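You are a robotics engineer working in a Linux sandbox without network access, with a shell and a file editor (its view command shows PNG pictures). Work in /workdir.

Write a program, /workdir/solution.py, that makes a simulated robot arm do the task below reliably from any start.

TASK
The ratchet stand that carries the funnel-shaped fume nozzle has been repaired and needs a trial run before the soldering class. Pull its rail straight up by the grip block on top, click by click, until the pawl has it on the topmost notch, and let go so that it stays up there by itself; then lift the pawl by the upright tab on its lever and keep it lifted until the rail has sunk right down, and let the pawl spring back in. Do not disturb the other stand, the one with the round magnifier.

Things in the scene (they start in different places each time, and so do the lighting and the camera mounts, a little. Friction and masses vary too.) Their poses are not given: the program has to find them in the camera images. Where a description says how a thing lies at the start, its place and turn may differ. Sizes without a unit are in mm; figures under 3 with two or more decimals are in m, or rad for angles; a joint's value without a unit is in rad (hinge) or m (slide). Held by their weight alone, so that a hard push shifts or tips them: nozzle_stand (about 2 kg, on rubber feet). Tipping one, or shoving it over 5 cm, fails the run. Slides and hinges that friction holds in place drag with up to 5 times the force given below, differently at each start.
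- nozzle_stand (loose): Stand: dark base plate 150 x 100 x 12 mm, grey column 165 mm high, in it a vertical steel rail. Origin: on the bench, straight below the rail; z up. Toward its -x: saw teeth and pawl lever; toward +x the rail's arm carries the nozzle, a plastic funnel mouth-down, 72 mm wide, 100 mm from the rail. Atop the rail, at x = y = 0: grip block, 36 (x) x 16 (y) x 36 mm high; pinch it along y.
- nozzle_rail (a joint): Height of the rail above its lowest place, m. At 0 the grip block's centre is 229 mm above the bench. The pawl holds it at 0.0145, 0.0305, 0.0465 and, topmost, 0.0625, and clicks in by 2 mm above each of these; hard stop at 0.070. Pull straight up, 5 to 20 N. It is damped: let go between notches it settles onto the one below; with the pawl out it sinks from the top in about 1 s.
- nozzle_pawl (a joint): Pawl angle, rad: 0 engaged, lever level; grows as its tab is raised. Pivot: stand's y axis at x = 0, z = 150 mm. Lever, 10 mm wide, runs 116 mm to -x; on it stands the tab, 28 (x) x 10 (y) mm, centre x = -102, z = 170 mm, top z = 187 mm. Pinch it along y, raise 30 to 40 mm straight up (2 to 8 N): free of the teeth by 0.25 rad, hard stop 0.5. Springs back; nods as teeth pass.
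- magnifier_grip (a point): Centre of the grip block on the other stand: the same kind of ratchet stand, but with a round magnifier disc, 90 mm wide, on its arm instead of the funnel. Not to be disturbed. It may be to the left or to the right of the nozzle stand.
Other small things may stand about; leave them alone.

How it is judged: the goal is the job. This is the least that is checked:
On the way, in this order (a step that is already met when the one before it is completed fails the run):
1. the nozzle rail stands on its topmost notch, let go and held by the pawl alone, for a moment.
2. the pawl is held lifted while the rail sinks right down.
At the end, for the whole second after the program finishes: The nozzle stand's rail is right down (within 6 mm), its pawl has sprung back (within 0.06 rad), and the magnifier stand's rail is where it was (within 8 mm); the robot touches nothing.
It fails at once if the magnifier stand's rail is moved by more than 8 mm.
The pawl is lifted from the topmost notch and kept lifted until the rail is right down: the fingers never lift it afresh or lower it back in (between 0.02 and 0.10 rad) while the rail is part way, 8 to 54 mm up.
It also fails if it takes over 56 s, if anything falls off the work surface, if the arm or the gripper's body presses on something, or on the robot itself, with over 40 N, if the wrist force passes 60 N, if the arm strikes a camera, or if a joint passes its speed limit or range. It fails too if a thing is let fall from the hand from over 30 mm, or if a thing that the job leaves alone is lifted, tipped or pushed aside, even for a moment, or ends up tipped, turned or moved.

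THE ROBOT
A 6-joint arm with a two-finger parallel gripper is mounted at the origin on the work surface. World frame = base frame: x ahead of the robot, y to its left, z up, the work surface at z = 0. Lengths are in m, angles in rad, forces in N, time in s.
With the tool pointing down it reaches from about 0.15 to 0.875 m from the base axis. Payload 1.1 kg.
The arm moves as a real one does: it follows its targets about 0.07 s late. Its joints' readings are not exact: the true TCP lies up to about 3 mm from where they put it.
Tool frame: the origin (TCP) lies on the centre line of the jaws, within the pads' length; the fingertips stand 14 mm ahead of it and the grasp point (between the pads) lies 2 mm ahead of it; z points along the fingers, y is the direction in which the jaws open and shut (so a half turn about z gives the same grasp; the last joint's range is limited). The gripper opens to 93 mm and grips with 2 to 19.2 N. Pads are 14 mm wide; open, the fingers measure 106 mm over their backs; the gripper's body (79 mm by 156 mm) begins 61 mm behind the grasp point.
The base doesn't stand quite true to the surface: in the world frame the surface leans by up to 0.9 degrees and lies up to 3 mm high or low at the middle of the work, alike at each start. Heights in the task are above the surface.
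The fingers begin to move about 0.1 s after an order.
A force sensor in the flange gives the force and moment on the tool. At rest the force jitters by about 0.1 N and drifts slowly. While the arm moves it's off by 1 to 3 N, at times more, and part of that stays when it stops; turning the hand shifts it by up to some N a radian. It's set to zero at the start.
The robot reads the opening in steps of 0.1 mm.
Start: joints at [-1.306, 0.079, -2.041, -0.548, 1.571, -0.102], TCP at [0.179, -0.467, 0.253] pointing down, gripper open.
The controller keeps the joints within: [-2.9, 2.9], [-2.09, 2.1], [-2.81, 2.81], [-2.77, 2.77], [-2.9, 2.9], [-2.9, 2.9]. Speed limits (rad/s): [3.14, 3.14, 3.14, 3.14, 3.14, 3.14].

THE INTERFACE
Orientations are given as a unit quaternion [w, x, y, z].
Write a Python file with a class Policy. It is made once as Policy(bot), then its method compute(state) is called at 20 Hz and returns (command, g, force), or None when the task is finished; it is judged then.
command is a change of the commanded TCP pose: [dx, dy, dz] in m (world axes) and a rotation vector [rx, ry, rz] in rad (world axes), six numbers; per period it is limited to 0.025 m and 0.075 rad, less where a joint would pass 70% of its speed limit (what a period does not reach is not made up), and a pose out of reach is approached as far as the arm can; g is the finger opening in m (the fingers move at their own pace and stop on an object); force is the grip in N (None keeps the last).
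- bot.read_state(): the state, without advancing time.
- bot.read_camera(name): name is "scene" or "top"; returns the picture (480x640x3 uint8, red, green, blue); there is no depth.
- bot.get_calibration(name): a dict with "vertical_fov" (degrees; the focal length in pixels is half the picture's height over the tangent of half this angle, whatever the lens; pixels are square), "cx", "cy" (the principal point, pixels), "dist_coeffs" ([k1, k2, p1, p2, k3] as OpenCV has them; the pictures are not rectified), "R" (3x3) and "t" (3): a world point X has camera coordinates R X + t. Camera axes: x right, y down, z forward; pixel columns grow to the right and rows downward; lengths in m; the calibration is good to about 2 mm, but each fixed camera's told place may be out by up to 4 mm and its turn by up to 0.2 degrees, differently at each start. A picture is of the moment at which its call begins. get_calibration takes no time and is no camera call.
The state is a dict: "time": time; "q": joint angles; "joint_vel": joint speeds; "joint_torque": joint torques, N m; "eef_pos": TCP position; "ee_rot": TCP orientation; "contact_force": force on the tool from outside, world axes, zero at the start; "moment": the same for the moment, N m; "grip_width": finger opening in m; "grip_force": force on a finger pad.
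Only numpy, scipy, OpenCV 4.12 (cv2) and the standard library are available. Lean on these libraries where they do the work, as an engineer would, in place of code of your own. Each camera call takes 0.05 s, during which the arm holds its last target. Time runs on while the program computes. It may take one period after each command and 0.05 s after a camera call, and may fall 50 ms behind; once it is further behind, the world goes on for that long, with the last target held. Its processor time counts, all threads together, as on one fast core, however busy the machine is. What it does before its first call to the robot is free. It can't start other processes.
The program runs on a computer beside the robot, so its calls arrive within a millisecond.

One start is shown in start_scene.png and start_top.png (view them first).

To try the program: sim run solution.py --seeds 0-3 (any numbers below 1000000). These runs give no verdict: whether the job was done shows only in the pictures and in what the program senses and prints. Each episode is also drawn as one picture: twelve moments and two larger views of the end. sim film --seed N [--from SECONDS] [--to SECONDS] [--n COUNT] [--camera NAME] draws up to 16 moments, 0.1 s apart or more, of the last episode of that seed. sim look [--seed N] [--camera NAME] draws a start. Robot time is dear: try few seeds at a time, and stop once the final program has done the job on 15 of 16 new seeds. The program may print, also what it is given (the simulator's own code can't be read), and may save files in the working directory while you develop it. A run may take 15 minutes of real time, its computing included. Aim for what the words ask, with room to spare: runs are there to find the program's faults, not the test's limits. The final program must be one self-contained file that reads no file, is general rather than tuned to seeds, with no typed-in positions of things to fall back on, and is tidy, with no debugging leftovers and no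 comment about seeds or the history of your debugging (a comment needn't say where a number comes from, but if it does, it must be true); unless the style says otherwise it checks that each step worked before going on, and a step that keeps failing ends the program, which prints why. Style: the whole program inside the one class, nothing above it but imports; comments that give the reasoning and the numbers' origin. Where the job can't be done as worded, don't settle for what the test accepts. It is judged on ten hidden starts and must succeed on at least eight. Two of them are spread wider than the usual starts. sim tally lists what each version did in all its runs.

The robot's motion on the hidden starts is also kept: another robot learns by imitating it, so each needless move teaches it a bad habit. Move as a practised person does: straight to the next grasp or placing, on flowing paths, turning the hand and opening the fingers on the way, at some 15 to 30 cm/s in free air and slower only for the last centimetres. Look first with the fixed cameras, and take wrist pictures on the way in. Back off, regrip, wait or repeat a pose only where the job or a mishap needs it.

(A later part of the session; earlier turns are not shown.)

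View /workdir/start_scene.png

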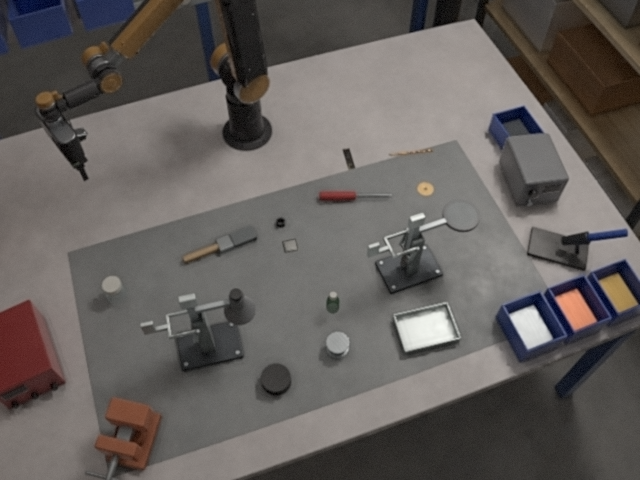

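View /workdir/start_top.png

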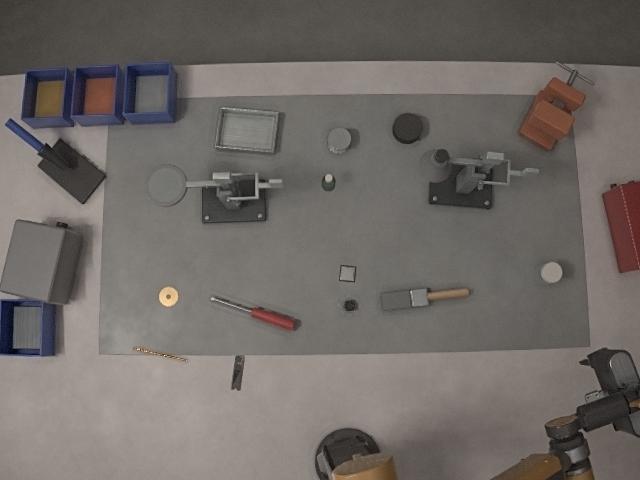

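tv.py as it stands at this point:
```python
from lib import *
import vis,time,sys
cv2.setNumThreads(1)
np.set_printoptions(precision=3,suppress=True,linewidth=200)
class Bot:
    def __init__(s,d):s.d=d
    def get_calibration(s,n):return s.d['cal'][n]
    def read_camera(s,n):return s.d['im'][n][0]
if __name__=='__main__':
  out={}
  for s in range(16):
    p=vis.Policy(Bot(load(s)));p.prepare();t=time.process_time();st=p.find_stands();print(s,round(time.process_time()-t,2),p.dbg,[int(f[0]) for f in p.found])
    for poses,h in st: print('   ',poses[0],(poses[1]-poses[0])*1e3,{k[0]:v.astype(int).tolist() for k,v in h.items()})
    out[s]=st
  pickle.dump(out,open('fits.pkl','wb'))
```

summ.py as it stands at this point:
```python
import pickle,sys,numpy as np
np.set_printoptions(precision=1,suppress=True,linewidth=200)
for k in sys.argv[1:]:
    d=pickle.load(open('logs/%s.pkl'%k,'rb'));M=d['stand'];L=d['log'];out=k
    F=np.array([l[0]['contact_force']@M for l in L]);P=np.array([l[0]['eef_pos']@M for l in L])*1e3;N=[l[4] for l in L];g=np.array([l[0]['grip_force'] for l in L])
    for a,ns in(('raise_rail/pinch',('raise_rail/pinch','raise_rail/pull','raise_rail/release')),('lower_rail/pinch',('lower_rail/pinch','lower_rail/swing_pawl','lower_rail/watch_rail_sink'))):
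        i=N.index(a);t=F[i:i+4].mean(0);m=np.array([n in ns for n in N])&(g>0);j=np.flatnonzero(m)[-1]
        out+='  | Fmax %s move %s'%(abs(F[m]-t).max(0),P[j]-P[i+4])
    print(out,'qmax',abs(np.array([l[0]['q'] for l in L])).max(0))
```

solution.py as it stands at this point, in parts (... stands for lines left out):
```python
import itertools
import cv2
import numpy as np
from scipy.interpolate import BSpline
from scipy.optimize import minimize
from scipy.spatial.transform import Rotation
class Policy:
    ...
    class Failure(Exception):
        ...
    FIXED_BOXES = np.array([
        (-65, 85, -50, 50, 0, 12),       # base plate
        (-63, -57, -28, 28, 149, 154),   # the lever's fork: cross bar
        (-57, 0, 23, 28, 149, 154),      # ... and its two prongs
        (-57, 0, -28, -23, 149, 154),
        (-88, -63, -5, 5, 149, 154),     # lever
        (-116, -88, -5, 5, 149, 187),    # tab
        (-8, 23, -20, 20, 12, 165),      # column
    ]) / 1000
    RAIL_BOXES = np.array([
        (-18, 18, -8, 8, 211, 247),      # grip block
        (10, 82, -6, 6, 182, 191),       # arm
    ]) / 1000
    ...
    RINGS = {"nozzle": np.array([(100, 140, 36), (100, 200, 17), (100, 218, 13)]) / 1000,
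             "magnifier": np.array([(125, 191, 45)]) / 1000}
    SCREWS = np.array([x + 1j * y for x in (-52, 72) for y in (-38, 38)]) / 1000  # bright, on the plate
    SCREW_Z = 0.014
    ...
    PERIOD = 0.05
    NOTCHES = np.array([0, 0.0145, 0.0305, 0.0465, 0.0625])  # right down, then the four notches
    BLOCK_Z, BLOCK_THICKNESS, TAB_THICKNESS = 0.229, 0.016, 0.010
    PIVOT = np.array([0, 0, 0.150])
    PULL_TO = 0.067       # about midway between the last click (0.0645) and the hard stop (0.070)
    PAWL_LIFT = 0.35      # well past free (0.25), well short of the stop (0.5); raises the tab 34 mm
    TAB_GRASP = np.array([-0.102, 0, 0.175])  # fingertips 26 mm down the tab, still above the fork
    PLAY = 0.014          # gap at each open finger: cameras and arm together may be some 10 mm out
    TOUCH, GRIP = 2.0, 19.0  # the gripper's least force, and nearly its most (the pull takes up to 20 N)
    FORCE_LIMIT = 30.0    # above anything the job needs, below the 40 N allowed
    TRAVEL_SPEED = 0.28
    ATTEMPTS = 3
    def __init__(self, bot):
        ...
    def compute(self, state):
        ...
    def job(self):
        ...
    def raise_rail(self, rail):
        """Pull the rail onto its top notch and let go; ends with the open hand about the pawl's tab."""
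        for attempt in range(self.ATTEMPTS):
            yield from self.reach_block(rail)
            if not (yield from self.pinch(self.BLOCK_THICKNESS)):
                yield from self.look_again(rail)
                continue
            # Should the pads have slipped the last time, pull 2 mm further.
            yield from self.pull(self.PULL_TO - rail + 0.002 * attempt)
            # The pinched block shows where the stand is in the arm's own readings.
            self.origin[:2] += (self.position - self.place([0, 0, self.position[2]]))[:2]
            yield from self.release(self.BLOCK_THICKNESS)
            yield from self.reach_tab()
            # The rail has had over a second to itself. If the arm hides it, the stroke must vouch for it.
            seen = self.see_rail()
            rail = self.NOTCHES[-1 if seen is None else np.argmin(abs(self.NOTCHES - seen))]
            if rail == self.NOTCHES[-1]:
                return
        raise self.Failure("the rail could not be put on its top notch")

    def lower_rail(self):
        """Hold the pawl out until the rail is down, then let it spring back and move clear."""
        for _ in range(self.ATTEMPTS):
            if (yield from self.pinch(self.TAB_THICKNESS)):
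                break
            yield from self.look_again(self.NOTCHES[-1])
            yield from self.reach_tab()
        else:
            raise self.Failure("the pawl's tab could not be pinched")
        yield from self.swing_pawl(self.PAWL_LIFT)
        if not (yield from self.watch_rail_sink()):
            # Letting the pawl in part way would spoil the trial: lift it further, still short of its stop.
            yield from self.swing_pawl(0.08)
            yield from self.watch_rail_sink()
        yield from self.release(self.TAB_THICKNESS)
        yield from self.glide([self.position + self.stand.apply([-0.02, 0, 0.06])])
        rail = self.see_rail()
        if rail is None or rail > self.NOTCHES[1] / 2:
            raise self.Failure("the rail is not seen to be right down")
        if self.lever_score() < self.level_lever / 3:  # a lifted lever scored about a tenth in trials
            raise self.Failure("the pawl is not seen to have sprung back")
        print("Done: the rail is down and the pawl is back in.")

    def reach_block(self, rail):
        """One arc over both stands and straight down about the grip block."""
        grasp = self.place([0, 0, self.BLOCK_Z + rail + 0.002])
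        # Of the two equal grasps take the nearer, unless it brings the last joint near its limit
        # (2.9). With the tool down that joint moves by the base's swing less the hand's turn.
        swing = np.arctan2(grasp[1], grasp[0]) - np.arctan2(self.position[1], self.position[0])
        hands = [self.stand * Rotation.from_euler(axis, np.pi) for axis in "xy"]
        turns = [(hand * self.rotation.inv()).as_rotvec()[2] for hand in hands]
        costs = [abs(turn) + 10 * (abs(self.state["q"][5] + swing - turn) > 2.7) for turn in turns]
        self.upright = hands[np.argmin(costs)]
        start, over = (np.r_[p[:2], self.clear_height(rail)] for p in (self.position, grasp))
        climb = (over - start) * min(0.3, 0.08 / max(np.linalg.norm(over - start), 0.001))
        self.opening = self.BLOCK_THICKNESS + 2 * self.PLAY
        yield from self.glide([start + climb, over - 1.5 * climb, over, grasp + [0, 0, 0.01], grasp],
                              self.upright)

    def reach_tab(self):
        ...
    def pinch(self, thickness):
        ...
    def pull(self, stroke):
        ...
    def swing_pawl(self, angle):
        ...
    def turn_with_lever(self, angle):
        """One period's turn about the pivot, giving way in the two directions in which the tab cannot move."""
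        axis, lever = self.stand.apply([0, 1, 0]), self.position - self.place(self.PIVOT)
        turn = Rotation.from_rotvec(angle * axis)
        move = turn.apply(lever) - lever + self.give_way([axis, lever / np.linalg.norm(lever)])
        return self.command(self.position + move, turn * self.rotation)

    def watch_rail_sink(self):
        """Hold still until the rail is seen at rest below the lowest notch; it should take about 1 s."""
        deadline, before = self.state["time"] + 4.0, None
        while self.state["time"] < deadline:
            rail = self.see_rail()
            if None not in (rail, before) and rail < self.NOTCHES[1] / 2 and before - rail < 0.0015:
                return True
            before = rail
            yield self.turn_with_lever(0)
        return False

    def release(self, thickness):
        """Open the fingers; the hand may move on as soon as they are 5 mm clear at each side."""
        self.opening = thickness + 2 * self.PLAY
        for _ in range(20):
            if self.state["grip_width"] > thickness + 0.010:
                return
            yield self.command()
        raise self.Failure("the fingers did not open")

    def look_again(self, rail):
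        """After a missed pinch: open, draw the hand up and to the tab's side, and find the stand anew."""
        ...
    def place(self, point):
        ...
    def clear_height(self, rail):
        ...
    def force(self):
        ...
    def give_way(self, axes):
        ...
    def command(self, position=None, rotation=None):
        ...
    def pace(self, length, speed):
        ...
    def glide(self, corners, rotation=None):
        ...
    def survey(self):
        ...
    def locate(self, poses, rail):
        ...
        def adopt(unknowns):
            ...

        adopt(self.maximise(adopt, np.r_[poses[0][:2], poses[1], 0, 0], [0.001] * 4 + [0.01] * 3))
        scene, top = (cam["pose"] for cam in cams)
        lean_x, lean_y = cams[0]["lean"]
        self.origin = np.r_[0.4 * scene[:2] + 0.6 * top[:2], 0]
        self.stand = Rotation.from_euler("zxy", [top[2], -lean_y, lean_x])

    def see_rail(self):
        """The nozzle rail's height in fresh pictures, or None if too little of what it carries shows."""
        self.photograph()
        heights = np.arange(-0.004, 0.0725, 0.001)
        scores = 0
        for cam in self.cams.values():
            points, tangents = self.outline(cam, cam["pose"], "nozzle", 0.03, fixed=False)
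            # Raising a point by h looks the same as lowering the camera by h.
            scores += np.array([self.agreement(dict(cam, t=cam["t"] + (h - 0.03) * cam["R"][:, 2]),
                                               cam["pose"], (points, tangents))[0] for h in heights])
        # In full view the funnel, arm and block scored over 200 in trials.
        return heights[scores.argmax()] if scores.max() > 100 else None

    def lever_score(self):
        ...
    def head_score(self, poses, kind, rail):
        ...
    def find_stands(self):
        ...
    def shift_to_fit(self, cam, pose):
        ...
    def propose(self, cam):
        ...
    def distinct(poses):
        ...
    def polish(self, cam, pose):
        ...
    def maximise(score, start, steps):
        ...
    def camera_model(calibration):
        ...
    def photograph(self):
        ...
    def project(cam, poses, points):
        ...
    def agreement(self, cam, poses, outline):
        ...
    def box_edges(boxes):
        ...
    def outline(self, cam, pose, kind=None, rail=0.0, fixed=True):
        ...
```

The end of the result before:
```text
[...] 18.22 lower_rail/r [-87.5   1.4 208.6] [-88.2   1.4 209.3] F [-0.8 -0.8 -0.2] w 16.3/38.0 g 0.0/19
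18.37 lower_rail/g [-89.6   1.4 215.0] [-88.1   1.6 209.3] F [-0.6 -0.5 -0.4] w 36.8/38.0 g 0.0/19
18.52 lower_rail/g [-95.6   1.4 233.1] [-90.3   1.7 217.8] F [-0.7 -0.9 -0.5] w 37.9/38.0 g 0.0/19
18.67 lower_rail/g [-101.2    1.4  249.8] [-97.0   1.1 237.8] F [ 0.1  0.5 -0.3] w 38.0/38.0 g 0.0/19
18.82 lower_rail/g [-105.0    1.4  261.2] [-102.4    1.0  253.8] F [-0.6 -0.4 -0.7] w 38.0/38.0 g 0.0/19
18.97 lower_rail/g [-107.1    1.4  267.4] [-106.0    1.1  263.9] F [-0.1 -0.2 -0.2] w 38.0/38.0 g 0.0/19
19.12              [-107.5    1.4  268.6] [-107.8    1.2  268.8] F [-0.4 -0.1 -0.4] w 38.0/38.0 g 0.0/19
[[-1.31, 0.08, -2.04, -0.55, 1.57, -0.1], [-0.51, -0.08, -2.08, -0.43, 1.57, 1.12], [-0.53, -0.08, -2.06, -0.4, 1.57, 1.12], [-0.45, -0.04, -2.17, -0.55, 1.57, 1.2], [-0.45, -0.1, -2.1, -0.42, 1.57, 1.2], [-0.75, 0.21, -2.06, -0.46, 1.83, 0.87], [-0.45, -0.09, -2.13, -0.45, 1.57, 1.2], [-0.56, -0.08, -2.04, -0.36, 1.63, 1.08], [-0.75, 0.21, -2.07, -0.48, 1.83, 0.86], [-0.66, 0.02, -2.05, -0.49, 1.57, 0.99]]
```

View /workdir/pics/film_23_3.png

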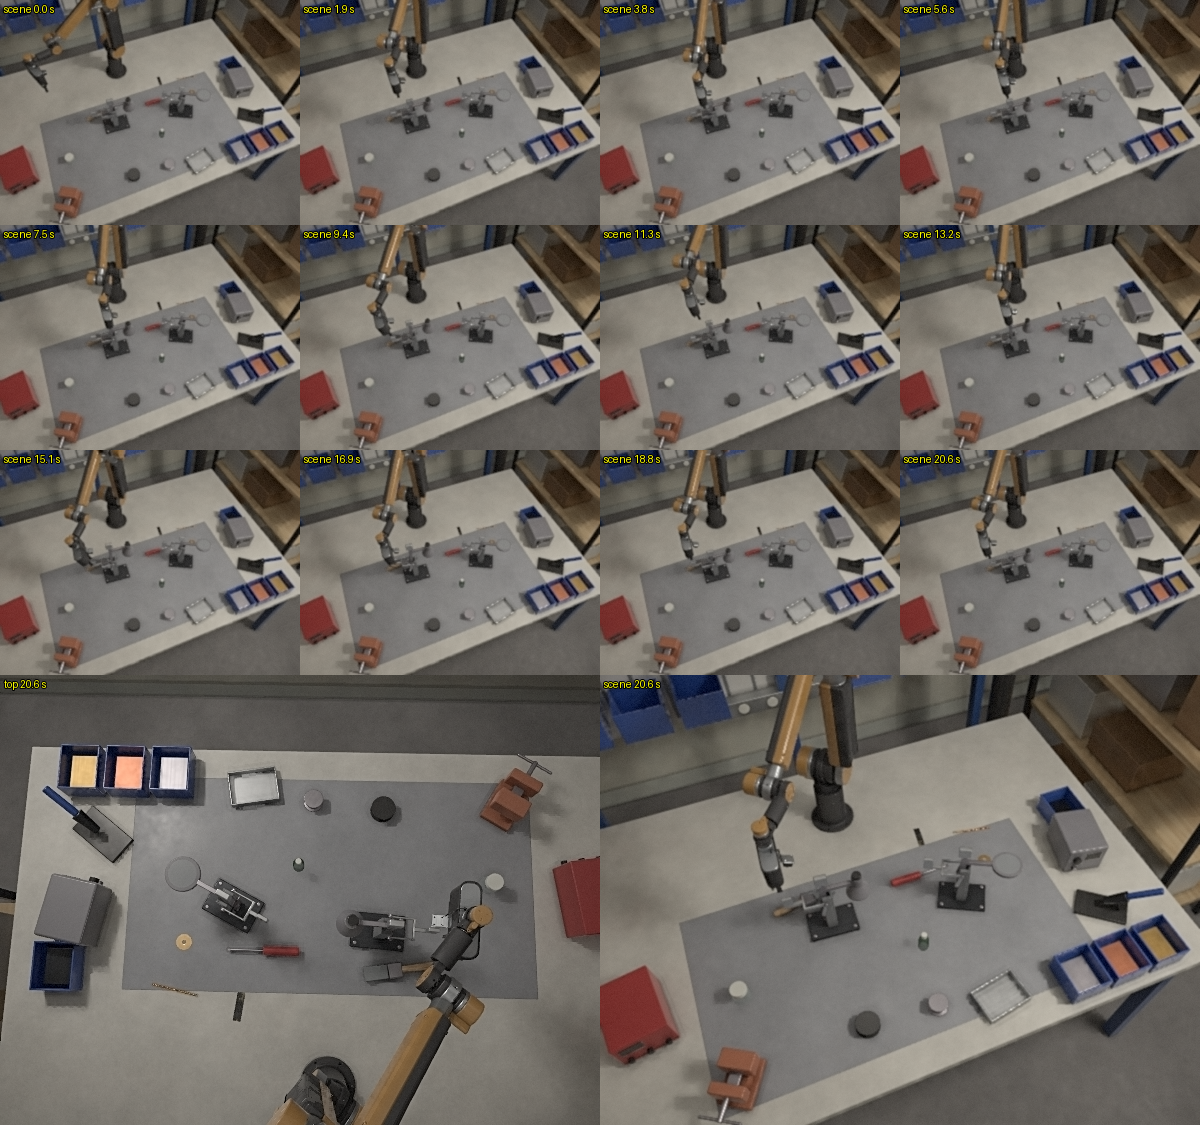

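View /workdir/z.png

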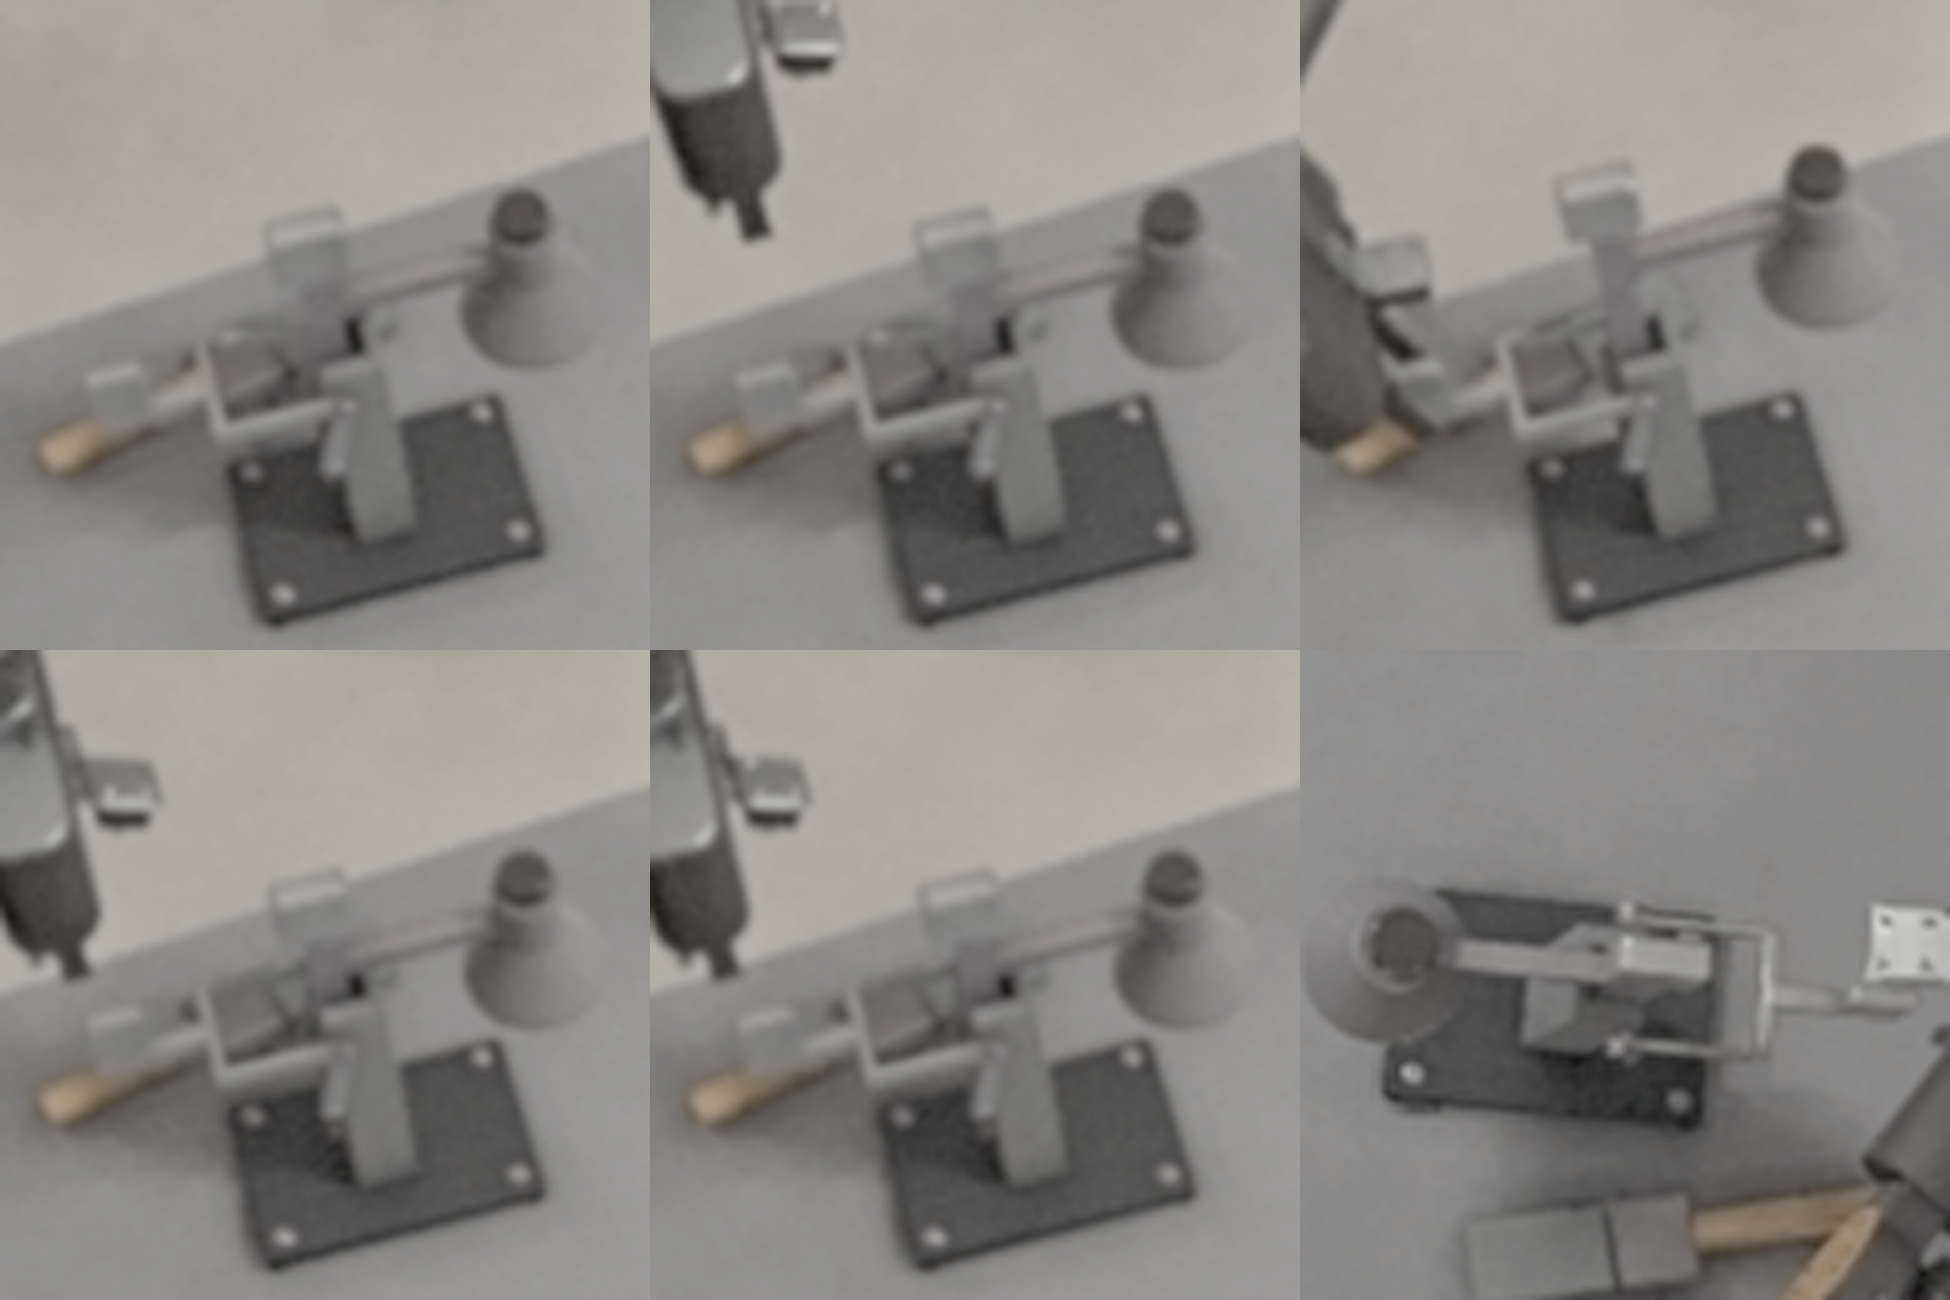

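```bash
cd /workdir; cat > tr.py <<'E'
from tv import *
import solution,glob
H=np.arange(-0.004,0.0725,0.001)
for f in sorted(glob.glob('logs/*.pkl')):
    d=pickle.load(open(f,'rb'));P=d['pics']
    if '5725890' in f: continue
    class B:
        i=0
        get_calibration=lambda s,n:d['cal'][n]
        read_state=lambda s:d['log'][0][0]
        def read_camera(s,n):s.i+=1;return P[s.i-1][2]
    b=B();p=solution.Policy(b);p.survey();res={};b.i=0;print(f)
    prev=None
    while b.i<len(P):
        p.photograph()
        def curve(c,pose,sel=None):
            pts,tg=p.outline(c,pose,'nozzle',.03,False)
            if sel: m=sel(pts,tg);pts,tg=pts[m],tg[m]
            return np.array([p.agreement(dict(c,t=c['t']+(h-.03)*c['R'][:,2]),pose,(pts,tg))[0] for h in H])
        C=list(p.cams.values());pol=[p.polish(c,c['pose']) for c in C]
        v={'old':sum(curve(c,c['pose']) for c in C),'pol':sum(curve(c,q) for c,q in zip(C,pol)),'scene':curve(C[0],pol[0]),
           'noarm':sum(curve(c,q,lambda P,T:(P[:,2]>.225)|(P[:,0]>.083)|(P[:,2]<.2)) for c,q in zip(C,pol))}
        for k,x in v.items(): res.setdefault(k,[]).append('%3.0f(%3d)'%(H[x.argmax()]*1e3,x.max()))
        res.setdefault('shift',[]).append('%3.1f,%3.1f '%tuple(np.hypot(*(q-c['pose'])[:2])*1e3 for c,q in zip(C,pol)))
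    for k,x in res.items():print('%6s'%k,*x)
E
python3 tr.py
```

```text
logs/4267365.pkl
   old  14(382)  62(356)  36(354)  26(349)  16(344)   6(347)   1(352)   1(348)   0(360)   0(360)
   pol  14(381)  63(340)  37(342)  27(344)  17(324)   6(321)   1(313)   2(313)   0(369)   0(365)
 scene  15(163)  62(153)  36(149)  27(144)  17(136)   6(137)   0(136)   1(136)   1(149)   1(150)
 noarm  14(240)  63(224)  37(227)  27(233)  17(212)   7(207)   1(193)   2(191)   0(236)   0(235)
 shift 0.0,0.2  1.1,2.0  1.3,0.7  0.8,0.7  0.6,0.5  1.0,1.0  1.0,1.2  0.7,1.0  0.9,0.5  0.9,0.4 
logs/4553795.pkl
   old  15(316)  62(320)  25(268)  17(263)   3(267)   0(270)   0(277)   1(275)   0(272)
   pol  15(307)  63(307)  31(288)  21(290)   7(272)   3(264)   2(267)  -1(270)  -1(268)
 scene  16( 93)  61( 92)  31( 70)  22( 67)   6( 58)   1( 62)   0( 65)   2( 72)   1( 71)
 noarm  14(197)  62(200)  31(178)  22(182)   8(170)   3(165)   2(169)  -1(180)  -1(179)
 shift 0.3,0.2  0.8,1.0  0.3,1.9  0.6,1.9  0.5,1.6  0.6,1.5  0.4,1.4  0.7,0.8  0.7,0.7 
logs/5067253.pkl
   old  14(292)  61(263)  37(242)  28(239)  20(240)  11(243)   1(246)  -1(273)  -1(275)  -1(266)  -1(264)
   pol  14(291)  61(280)  38(277)  29(275)  21(271)  12(270)   3(272)   0(289)   0(293)  -1(274)  -1(269)
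 scene  14(120)  61(109)  39(124)  31(122)  22(124)  13(126)   4(125)   1(130)   1(130)  -1(119)   0(118)
 noarm  13(196)  61(184)  38(190)  28(187)  20(182)  10(182)   2(181)  -1(195)  -1(196)  -2(177)  -2(173)
 shift 0.3,0.1  1.1,1.0  1.4,2.2  1.5,1.9  1.6,1.8  1.6,1.8  1.5,1.7  1.5,2.3  1.5,1.8  1.3,2.2  1.3,2.4 
logs/7143216.pkl
   old  14(322)  14(323)  47(296)  41(222)  11(208)   2(192)  19(182)   9(174)   5(174)   5(176)   5(169)   5(170)
   pol  13(319)  13(320)  46(314)  61(308)  38(311)  28(301)  19(297)   9(283)   5(295)   4(292)  -1(303)   0(303)
 scene  13(120)  13(121)  45(135)  61(147)  39(125)  29(118)  19(115)   9(111)   5(104)   5(106)  -1(112)  -1(111)
 noarm  13(216)  13(217)  45(205)  62(190)  38(204)  28(195)  19(195)   9(184)   5(189)   4(188)  -1(199)   0(201)
 shift 0.4,0.0  0.4,0.1  2.3,1.9  4.4,4.1  1.7,4.2  1.7,4.0  1.8,3.6  1.7,3.5  1.7,3.5  1.6,3.6  4.4,3.8  4.4,3.9 
logs/7258855.pkl
   old  13(269)  59(243)  31(254)  19(239)  10(248)  -1(253)  -3(270)  -2(269)  -3(248)  -3(270)
   pol  12(257)  60(218)  33(270)  23(263)  11(158)   0(157)  -2(158)  -1(252)  -1(186)  -2(159)
 scene  11(101)  59( 78)  33(116)  22( 94)  11( 99)   1( 98)  -2(103)  -2(104)  -2( 84)  -2( 99)
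 noarm  12(164)  61(154)  33(175)  22(169)  11(113)  -1(111)  -3(110)  -1(149)  -1(133)  -2(114)
 shift 0.7,0.3  1.3,2.2  1.7,2.5  1.2,2.6  1.5,3.8  1.5,3.7  1.3,3.9  1.3,3.9  1.8,1.7  1.9,6.2 
logs/8131638.pkl
   old  14(304)  62(324)  35(302)  25(301)  14(290)   4(276)   0(287)  -1(292)   0(283)  -1(295)
   pol  18(273)  62(328)  34(312)  24(308)  14(299)   3(281)  -2(274)  -2(276)  -1(275)  -2(300)
 scene  19(103)  62(142)  34(137)  24(134)  14(124)   3(117)  -2(117)  -2(117)  -2(110)  -2(113)
 noarm  18(196)  61(225)  34(210)  24(211)  14(213)   3(198)  -2(192)  -2(193)  -1(194)  -2(213)
 shift 4.1,0.2  1.0,0.1  1.5,0.6  1.4,2.1  1.1,1.4  1.5,1.7  1.7,1.5  1.8,1.6  1.1,0.5  1.4,1.2
```

```bash
cd /workdir; cat > edit4.py <<'E'
s=open('solution.py').read()
def rep(a,b):
    global s
    assert s.count(a)==1,a
    s=s.replace(a,b)
rep("            seen = self.see_rail()\n","            seen = self.see_rail(refit=True)\n")
rep("        rail = self.see_rail()\n        if rail is None or","        rail = self.see_rail(refit=True)\n        if rail is None or")
rep("0.002 * attempt)","(0.002 if attempt else 0))")
rep('''    def see_rail(self):
        """The nozzle rail's height in fresh pictures, or None if too little of what it carries shows."""
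''','''    def see_rail(self, refit=False):
        """The nozzle rail's height in fresh pictures, or None if too little of what it carries shows.

        Handling can make the stand creep a few mm, which reads as twice that in height; refit follows it.
        It is for when the lever is level, as the model has it.
        """
''')
rep('''        for cam in self.cams.values():
            points, tangents = self.outline(cam, cam["pose"], "nozzle", 0.03, fixed=False)
''','''        for cam in self.cams.values():
            if refit:
                cam["pose"] = self.polish(cam, cam["pose"])
            outline = self.outline(cam, cam["pose"], "nozzle", 0.03, fixed=False)
''')
rep('cam["pose"], (points, tangents))[0] for h in heights])','cam["pose"], outline)[0] for h in heights])')
a=s.index("    def watch_rail_sink");b=s.index("    def release(")
s=s[:a]+'''    def watch_rail_sink(self):
        """Hold the pawl until the rail is seen at rest below the lowest notch; returns whether it was.

        The rail takes about 1 s from when the pawl came free, some 0.3 s ago, so no picture may end the
        hold much sooner than that.
        """
        start, before = self.state["time"], None
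        while self.state["time"] < start + 4.0:
            rail = self.see_rail()
            if None not in (rail, before) and self.state["time"] > start + 0.7:
                if max(rail, before) < self.NOTCHES[1] / 2 and abs(before - rail) < 0.0025:
                    return True
            before = rail
            yield self.turn_with_lever(0)
        return False

'''+s[b:]
open('solution.py','w').write(s)
s=open('wrap.txt').read()
rep("def see_rail(s):\n        r=Base.see_rail(s); print('t=%.2f rail'%s.state['time'], r if r is None else round(r*1e3)); return r",
"def see_rail(s,refit=False):\n        r=Base.see_rail(s,refit); print(r if r is None else round(r*1e3),end=' '); return r")
open('wrap.txt','w').write(s)
E
python3 edit4.py
cat > tr2.py <<'E'
from tv import *
import solution,glob
for f in sorted(glob.glob('logs/*.pkl')):
    d=pickle.load(open(f,'rb'));P=d['pics']
    if '5725890' in f: continue
    class B:
        i=0
        get_calibration=lambda s,n:d['cal'][n]
        read_state=lambda s:d['log'][0][0]
        def read_camera(s,n):s.i+=1;return P[s.i-1][2]
    b=B();p=solution.Policy(b);p.survey();r=[]
    while b.i<len(P)-2: r.append(round(1e3*p.see_rail(b.i==2 or b.i==len(P)-4 or ('7143' in f and b.i<=6))))
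    print(f,r,round(p.lever_score()/p.level_lever,2))
E
python3 tr2.py
# perception on uncalibrated look pictures is not possible; stress it instead with noise and low contrast
cat > ts.py <<'E'
from tv import *
import solution
Bot.read_state=lambda s:s.d['st']
rng=np.random.default_rng(0);bad=0
for s in range(16):
    d=load(s);p=solution.Policy(Bot(d));p.survey();o=p.origin.copy();e=[]
    for gain,sig,rot in((.5,3,0),(1,6,0),(1.7,3,0),(1,0,1.2),(1,0,-1.2)):
        d2=dict(d,im={n:[np.clip(v[0]*gain+rng.normal(0,sig,v[0].shape),0,255).astype('u1')] for n,v in d['im'].items()})
        c,s_=np.cos(rot/2),np.sin(rot/2);Z=np.array([[c,-s_,0],[s_,c,0],[0,0,1]])
        d2['cal']={n:dict(k,R=k['R']@Z) for n,k in d['cal'].items()}
        q=solution.Policy(Bot(d2));r=q.survey();e.append('%.1f/%g'%(np.linalg.norm(Z@q.origin-o)*1e3,r))
    print(s,*e)
E
OMP_NUM_THREADS=1 python3 ts.py
```

```text
logs/4267365.pkl [63, 38, 28, 18, 8, 2, 2, 0] 0.91
logs/4553795.pkl [63, 28, 18, 4, 2, 2, -1] 0.49
logs/5067253.pkl [61, 38, 28, 20, 11, 2, -1, -1, -1] 0.99
logs/7143216.pkl [13, 46, 61, 33, 23, 14, 4, 0, 0, -1] 1.14
logs/7258855.pkl [60, 32, 22, 11, 0, -1, -1, -2] 0.6
logs/8131638.pkl [62, 35, 25, 14, 4, -1, -1, -1] 0.87
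0 0.2/0.0145 0.1/0.0145 0.0/0.0145 0.1/0.0145 0.1/0.0145
1 0.2/0.0145 0.2/0.0145 0.1/0.0145 0.3/0.0145 0.4/0.0145
2 1.0/0.0145 0.3/0.0145 0.0/0.0145 0.8/0.0145 0.1/0.0145
3 0.1/0.0145 0.1/0.0145 0.1/0.0145 0.1/0.0145 0.1/0.0145
4 0.1/0.0145 0.1/0.0145 0.0/0.0145 0.1/0.0145 0.0/0.0145
5 0.2/0.0145 0.3/0.0145 0.0/0.0145 0.1/0.0145 0.1/0.0145
6 0.2/0.0145 0.1/0.0145 0.2/0.0145 0.2/0.0145 0.1/0.0145
7 0.2/0.0145 0.1/0.0145 0.1/0.0145 0.1/0.0145 0.1/0.0145
8 0.1/0.0145 0.2/0.0145 0.1/0.0145 0.1/0.0145 0.1/0.0145
9 0.5/0.0145 0.1/0.0145 0.1/0.0145 0.1/0.0145 0.3/0.0145
10 0.1/0.0145 0.1/0.0145 0.1/0.0145 0.1/0.0145 0.1/0.0145
11 0.2/0.0145 0.3/0.0145 0.1/0.0145 0.3/0.0145 0.2/0.0145
12 0.2/0.0145 0.1/0.0145 0.1/0.0145 0.1/0.0145 0.1/0.0145
13 0.2/0.0145 0.0/0.0145 0.1/0.0145 0.1/0.0145 0.1/0.0145
14 0.1/0.0145 0.0/0.0145 0.0/0.0145 0.0/0.0145 0.2/0.0145
15 0.5/0.0145 0.1/0.0145 0.1/0.0145 0.2/0.0145 0.2/0.0145
```

```bash
cd /workdir; (sed 's/turn) > 2.7)/turn) > 2.3)/' solution.py; cat wrap.txt; echo "INJECT=[0,0,0]") > dev.py; sim run dev.py --seeds 15; python3 summ.py 7258855; sed -n 1,330p solution.py; awk 'length>115' solution.py
```

```text
seed 15: ran (13.21 s, 0.11 s of it while the program computed)
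  peaks (forces smoothed over 0.04 s; joint_speed as a share of its limit): {'wrist_N': 12.92, 'joint_speed': 0.36}
  printed:
    lever 144
    [array([0.4987, 0.2928, 0.9485]), array([0.4976, 0.2933, 0.9485])] 0.0145 0.0
    60 32 22 11 0 -1 -2 -1 lever 82
    Done: the rail is down and the pawl is back in.
    log 7258855
seed 15 drawn, picture: /workdir/pics/film_24_15.png
1 run
7258855  | Fmax [ 5.9  3.7 12.9] move [ 1.3  0.5 53.9]  | Fmax [4.6 3.3 4.6] move [13.9 -0.6 31.6] qmax [1.3 0.4 2.4 1.3 1.8 0.7]
import itertools

import cv2
import numpy as np
from scipy.interpolate import BSpline
from scipy.optimize import minimize
from scipy.spatial.transform import Rotation


class Policy:
    """Trial run of the nozzle's ratchet stand: rail up to the top notch, then down again by the pawl.

    Both stands are found by fitting a wire model to the edges in the two fixed cameras' pictures.
    The job is one generator, job(), which yields one command per control period.
    A "pose" is a stand's (x, y, yaw) on the bench. Units are m, rad, N and s.
    """

    class Failure(Exception):
        """A step did not work; the message says why."""

    # The stand in its own frame. Plate, column height, tab, grip block and the widths of funnel and
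    # disc are from the task; the other sizes were measured in the two cameras' pictures.
    # Boxes are (x0, x1, y0, y1, z0, z1).
    FIXED_BOXES = np.array([
        (-65, 85, -50, 50, 0, 12),       # base plate
        (-63, -57, -28, 28, 149, 154),   # the lever's fork: cross bar
        (-57, 0, 23, 28, 149, 154),      # ... and its two prongs
        (-57, 0, -28, -23, 149, 154),
        (-88, -63, -5, 5, 149, 154),     # lever
        (-116, -88, -5, 5, 149, 187),    # tab
        (-8, 23, -20, 20, 12, 165),      # column
    ]) / 1000
    RAIL_BOXES = np.array([
        (-18, 18, -8, 8, 211, 247),      # grip block
        (10, 82, -6, 6, 182, 191),       # arm
    ]) / 1000
    # Level circles (x, z, radius) on the arm: the funnel's mouth, collar and neck; the disc's rim.
    RINGS = {"nozzle": np.array([(100, 140, 36), (100, 200, 17), (100, 218, 13)]) / 1000,
             "magnifier": np.array([(125, 191, 45)]) / 1000}
    SCREWS = np.array([x + 1j * y for x in (-52, 72) for y in (-38, 38)]) / 1000  # bright, on the plate
    SCREW_Z = 0.014

    # From the task.
    PERIOD = 0.05
    NOTCHES = np.array([0, 0.0145, 0.0305, 0.0465, 0.0625])  # right down, then the four notches
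    BLOCK_Z, BLOCK_THICKNESS, TAB_THICKNESS = 0.229, 0.016, 0.010
    PIVOT = np.array([0, 0, 0.150])

    PULL_TO = 0.067       # about midway between the last click (0.0645) and the hard stop (0.070)
    PAWL_LIFT = 0.35      # well past free (0.25), well short of the stop (0.5); raises the tab 34 mm
    TAB_GRASP = np.array([-0.102, 0, 0.175])  # fingertips 26 mm down the tab, still above the fork
    PLAY = 0.014          # gap at each open finger: cameras and arm together may be some 10 mm out
    TOUCH, GRIP = 2.0, 19.0  # the gripper's least force, and nearly its most (the pull takes up to 20 N)
    FORCE_LIMIT = 30.0    # above anything the job needs, below the 40 N allowed
    TRAVEL_SPEED = 0.28
    ATTEMPTS = 3

    def __init__(self, bot):
        self.bot = bot
        self.fixed_edges = self.box_edges(self.FIXED_BOXES)
        self.rail_edges = self.box_edges(self.RAIL_BOXES)
        self.cams = {name: self.camera_model(bot.get_calibration(name)) for name in ("scene", "top")}
        self.state = bot.read_state()
        # The commanded pose is not reported, so it is kept here as the sum of the commands.
        self.position = np.array(self.state["eef_pos"])
        self.rotation = Rotation.from_quat(self.state["ee_rot"], scalar_first=True)
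        self.opening, self.grip = self.state["grip_width"], self.GRIP
        self.tare = np.array(self.state["contact_force"])
        self.steps = self.job()

    def compute(self, state):
        self.state = state
        try:
            if np.linalg.norm(self.force()) > self.FORCE_LIMIT:
                raise self.Failure("the hand met far more force than the job needs")
            return next(self.steps, None)
        except self.Failure as why:
            print(f"Stopped: {why}")
            return None

    # ---------------------------------------------------------------- the job

    def job(self):
        rail = self.survey()
        yield from self.raise_rail(rail)
        yield from self.lower_rail()

    def raise_rail(self, rail):
        """Pull the rail onto its top notch and let go; ends with the open hand about the pawl's tab."""
        for attempt in range(self.ATTEMPTS):
            yield from self.reach_block(rail)
            if not (yield from self.pinch(self.BLOCK_THICKNESS)):
                yield from self.look_again(rail)
                continue
            # Should the pads have slipped the last time, pull 2 mm further.
            yield from self.pull(self.PULL_TO - rail + (0.002 if attempt else 0))
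            # The pinched block shows where the stand is in the arm's own readings.
            self.origin[:2] += (self.position - self.place([0, 0, self.position[2]]))[:2]
            yield from self.release(self.BLOCK_THICKNESS)
            yield from self.reach_tab()
            # The rail has had over a second to itself. If the arm hides it, the stroke must vouch for it.
            seen = self.see_rail(refit=True)
            rail = self.NOTCHES[-1 if seen is None else np.argmin(abs(self.NOTCHES - seen))]
            if rail == self.NOTCHES[-1]:
                return
        raise self.Failure("the rail could not be put on its top notch")

    def lower_rail(self):
        """Hold the pawl out until the rail is down, then let it spring back and move clear."""
        for _ in range(self.ATTEMPTS):
            if (yield from self.pinch(self.TAB_THICKNESS)):
                break
            yield from self.look_again(self.NOTCHES[-1])
            yield from self.reach_tab()
        else:
            raise self.Failure("the pawl's tab could not be pinched")
        yield from self.swing_pawl(self.PAWL_LIFT)
        if not (yield from self.watch_rail_sink()):
            # Letting the pawl in part way would spoil the trial: lift it further, still short of its stop.
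            yield from self.swing_pawl(0.08)
            yield from self.watch_rail_sink()
        yield from self.release(self.TAB_THICKNESS)
        yield from self.glide([self.position + self.stand.apply([-0.02, 0, 0.06])])
        rail = self.see_rail(refit=True)
        if rail is None or rail > self.NOTCHES[1] / 2:
            raise self.Failure("the rail is not seen to be right down")
        if self.lever_score() < self.level_lever / 3:  # a lifted lever scored about a tenth in trials
            raise self.Failure("the pawl is not seen to have sprung back")
        print("Done: the rail is down and the pawl is back in.")

    def reach_block(self, rail):
        """One arc over both stands and straight down about the grip block."""
        grasp = self.place([0, 0, self.BLOCK_Z + rail + 0.002])
        # Of the two equal grasps take the nearer, unless it brings the last joint near its limit
        # (2.9). With the tool down that joint moves by the base's swing less the hand's turn.
        swing = np.arctan2(grasp[1], grasp[0]) - np.arctan2(self.position[1], self.position[0])
        hands = [self.stand * Rotation.from_euler(axis, np.pi) for axis in "xy"]
        turns = [(hand * self.rotation.inv()).as_rotvec()[2] for hand in hands]
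        costs = [abs(turn) + 10 * (abs(self.state["q"][5] + swing - turn) > 2.7) for turn in turns]
        self.upright = hands[np.argmin(costs)]
        start, over = (np.r_[p[:2], self.clear_height(rail)] for p in (self.position, grasp))
        climb = (over - start) * min(0.3, 0.08 / max(np.linalg.norm(over - start), 0.001))
        self.opening = self.BLOCK_THICKNESS + 2 * self.PLAY
        yield from self.glide([start + climb, over - 1.5 * climb, over, grasp + [0, 0, 0.01], grasp],
                              self.upright)

    def reach_tab(self):
        """Slide off the block toward the tab and curve down about it.

        The hand arrives leaning away from the rail by the pawl's lift. It can then turn with the lever,
        so that the tab need not slip in the pads, and never leans toward the raised block.
        """
        lean = Rotation.from_rotvec(self.stand.apply([0, -self.PAWL_LIFT, 0]))
        grasp = self.place(self.TAB_GRASP)
        corner = grasp + lean.apply([0, 0, self.position[2] - grasp[2]])
        self.opening = self.TAB_THICKNESS + 2 * self.PLAY
        yield from self.glide([corner, grasp], lean * self.upright)

    def pinch(self, thickness):
        """Close on a part of the stand, centring the hand on it; returns whether the part is held.

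        Some 4 N sideways at this height would rock the stand (20 N x 50 mm / 240 mm). So the fingers close
        with their least force, and if one touches first the hand moves its way by half the gap left.
        """
        across = self.stand.apply([0, 1, 0])
        self.grip = self.TOUCH
        readings = []
        for _ in range(50):
            self.opening = max(self.opening - 0.003, 0)
            if len(readings) < 4:  # the fingers have hardly begun to move: zero the force sensor
                readings.append(self.state["contact_force"])
                self.tare = np.mean(readings, axis=0)
            gap, push = self.state["grip_width"] - thickness, self.force() @ across
            if gap < 0.001:
                break
            off_centre = (self.state["eef_pos"] - self.position) @ across + np.sign(push) * gap / 2
            step = np.clip(off_centre, -0.002, 0.002) if abs(push) > 1.2 else 0
            yield self.command(self.position + step * across)
        self.opening, self.grip = 0, self.GRIP
        for _ in range(3):  # the fingers answer 0.1 s late
            yield self.command(self.position + self.give_way([across]))
        return abs(self.state["grip_width"] - thickness) < 0.003

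    def pull(self, stroke):
        """Draw the block straight up, slowly enough for the pawl to drop in at every notch."""
        level = np.eye(3)[:2]
        goal = self.state["eef_pos"][2] + stroke
        for rise in np.diff(self.pace(stroke, 0.04), prepend=0) * stroke:
            if self.force()[2] < -20:  # the most a pull takes, and about the stand's weight: the hard stop
                return
            yield self.command(self.position + self.stand.apply([0, 0, rise]) + self.give_way(level))
        for _ in range(20):  # under load the arm trails its target by several mm
            if self.state["eef_pos"][2] > goal - 0.0005:
                break
            yield self.command(self.position + self.give_way(level))

    def swing_pawl(self, angle):
        """Carry the tab up round the pawl's pivot."""
        length = np.linalg.norm(self.TAB_GRASP - self.PIVOT)
        for step in np.diff(self.pace(angle * length, 0.06), prepend=0) * angle:
            yield self.turn_with_lever(step)

    def turn_with_lever(self, angle):
        """One period's turn about the pivot, giving way in the two directions in which the tab cannot move."""
        axis, lever = self.stand.apply([0, 1, 0]), self.position - self.place(self.PIVOT)
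        turn = Rotation.from_rotvec(angle * axis)
        move = turn.apply(lever) - lever + self.give_way([axis, lever / np.linalg.norm(lever)])
        return self.command(self.position + move, turn * self.rotation)

    def watch_rail_sink(self):
        """Hold the pawl until the rail is seen at rest below the lowest notch; returns whether it was.

        The rail takes about 1 s from when the pawl came free, some 0.3 s ago, so no picture may end the
        hold much sooner than that.
        """
        start, before = self.state["time"], None
        while self.state["time"] < start + 4.0:
            rail = self.see_rail()
            if None not in (rail, before) and self.state["time"] > start + 0.7:
                if max(rail, before) < self.NOTCHES[1] / 2 and abs(before - rail) < 0.0025:
                    return True
            before = rail
            yield self.turn_with_lever(0)
        return False

    def release(self, thickness):
        """Open the fingers; the hand may move on as soon as they are 5 mm clear at each side."""
        self.opening = thickness + 2 * self.PLAY
        for _ in range(20):
            if self.state["grip_width"] > thickness + 0.010:
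                return
            yield self.command()
        raise self.Failure("the fingers did not open")

    def look_again(self, rail):
        """After a missed pinch: open, draw the hand up and to the tab's side, and find the stand anew."""
        yield from self.release(self.BLOCK_THICKNESS)
        above = np.r_[self.position[:2], self.clear_height(rail)]
        yield from self.glide([above, above + self.stand.apply([-0.05, 0, 0])])
        self.photograph()
        self.locate([self.shift_to_fit(cam, cam["pose"])[1] for cam in self.cams.values()], rail)

    def place(self, point):
        """World position of a point given in the nozzle stand's frame."""
        return self.origin + self.stand.apply(point)

    def clear_height(self, rail):
        """TCP height at which the fingertips pass 60 mm over both stands' grip blocks."""
        return self.RAIL_BOXES[0, 5] + max(rail, self.other_rail) + 0.074

    # ---------------------------------------------------------------- motion

    def force(self):
        return self.state["contact_force"] - self.tare

    def give_way(self, axes):
        """This period's yielding to the force along the given unit axes.

        The arm was measured to be 2 to 3 N/mm stiff, so 0.08 mm per N sheds about a fifth of the load each
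        period, which is stable with its lag. The first newton is left alone as sensor error.
        """
        loads = np.dot(axes, self.force())
        return np.clip(0.00008 * (loads - np.clip(loads, -1, 1)), -0.0004, 0.0004) @ axes

    def command(self, position=None, rotation=None):
        """The command that takes the target to a new pose; what is not given is held."""
        position = self.position if position is None else position
        rotation = self.rotation if rotation is None else rotation
        change = np.r_[position - self.position, (rotation * self.rotation.inv()).as_rotvec()]
        self.position, self.rotation = position, rotation
        return change, self.opening, self.grip

    def pace(self, length, speed):
        """Share of a way done after each period: a brisk start, cruise, then a gentler slowing."""
        s = length * (1 - np.cos(np.linspace(0, np.pi, 200))) / 2
        middle = (s[1:] + s[:-1]) / 2
        v = np.minimum(speed, np.sqrt(2 * np.minimum(0.6 * middle, 0.25 * (length - middle))))
        t = np.r_[0, np.cumsum(np.diff(s) / v)]
        count = int(np.ceil(t[-1] / self.PERIOD))
        return np.interp(np.linspace(0, t[-1], count + 1)[1:], t, s) / length

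    def glide(self, corners, rotation=None):
        """Move to the last corner, rounding the others, and turn the hand on the way."""
        corners = np.vstack([self.position, corners])
        degree = min(2, len(corners) - 1)
        knots = np.r_[[0] * degree, np.linspace(0, 1, len(corners) - degree + 1), [1] * degree]
        path = BSpline(knots, corners, degree)(np.linspace(0, 1, 300))
        s = np.r_[0, np.cumsum(np.linalg.norm(np.diff(path, axis=0), axis=1))]
        hand = self.rotation
        turn = np.zeros(3) if rotation is None else (rotation * hand.inv()).as_rotvec()
        # A short way with a long turn is slowed to keep within the 1.5 rad/s that a command may ask.
        shares = self.pace(s[-1], min(self.TRAVEL_SPEED, 0.8 * s[-1] / max(np.linalg.norm(turn), 0.001)))
        for i, share in enumerate(shares, 1):
            position = np.array([np.interp(share * s[-1], s, axis) for axis in path.T])
            turned = (1 - np.cos(np.pi * min(i / (0.85 * len(shares)), 1))) / 2  # done before arriving
            yield self.command(position, Rotation.from_rotvec(turned * turn) * hand)

    # ---------------------------------------------------------------- finding the stands

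    def survey(self):
        """Find both stands, tell funnel from disc, and return the notch that the nozzle's rail is on."""
        for _ in range(self.ATTEMPTS):
            self.photograph()
            stands = self.find_stands()
            if len(stands) < 2:
                continue
            # Scores by stand, kind and notch. The kinds are shared out between the two stands.
            scores = np.array([[[self.head_score(poses, kind, rail) for rail in self.NOTCHES]
                                for kind in ("nozzle", "magnifier")] for poses in stands])
            lead = scores[:, 0].max(axis=1) - scores[:, 1].max(axis=1)
            nozzle = lead.argmax()
            if lead[nozzle] > 0:
                rail = self.NOTCHES[scores[nozzle, 0].argmax()]
                self.other_rail = self.NOTCHES[scores[1 - nozzle, 1].argmax()]
                self.locate(stands[nozzle], rail)
                self.level_lever = self.lever_score()
                return rail
        raise self.Failure("the nozzle stand and the magnifier stand were not both found")

    def locate(self, poses, rail):
        """Fit the whole nozzle stand, and the bench's lean, to both pictures at once.

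        Each camera's mounting error shifts its picture by several mm, which would put a triangulated
        height out by 10 mm or more. So the stand is kept on the bench and has an x and y of its own in
        each camera, while yaw and lean are shared. The top camera, nearer and less oblique, counts for more.
        """
        cams = [self.cams["scene"], self.cams["top"]]
        outlines = [self.outline(cam, pose, "nozzle", rail) for cam, pose in zip(cams, poses)]

        def adopt(unknowns):
```

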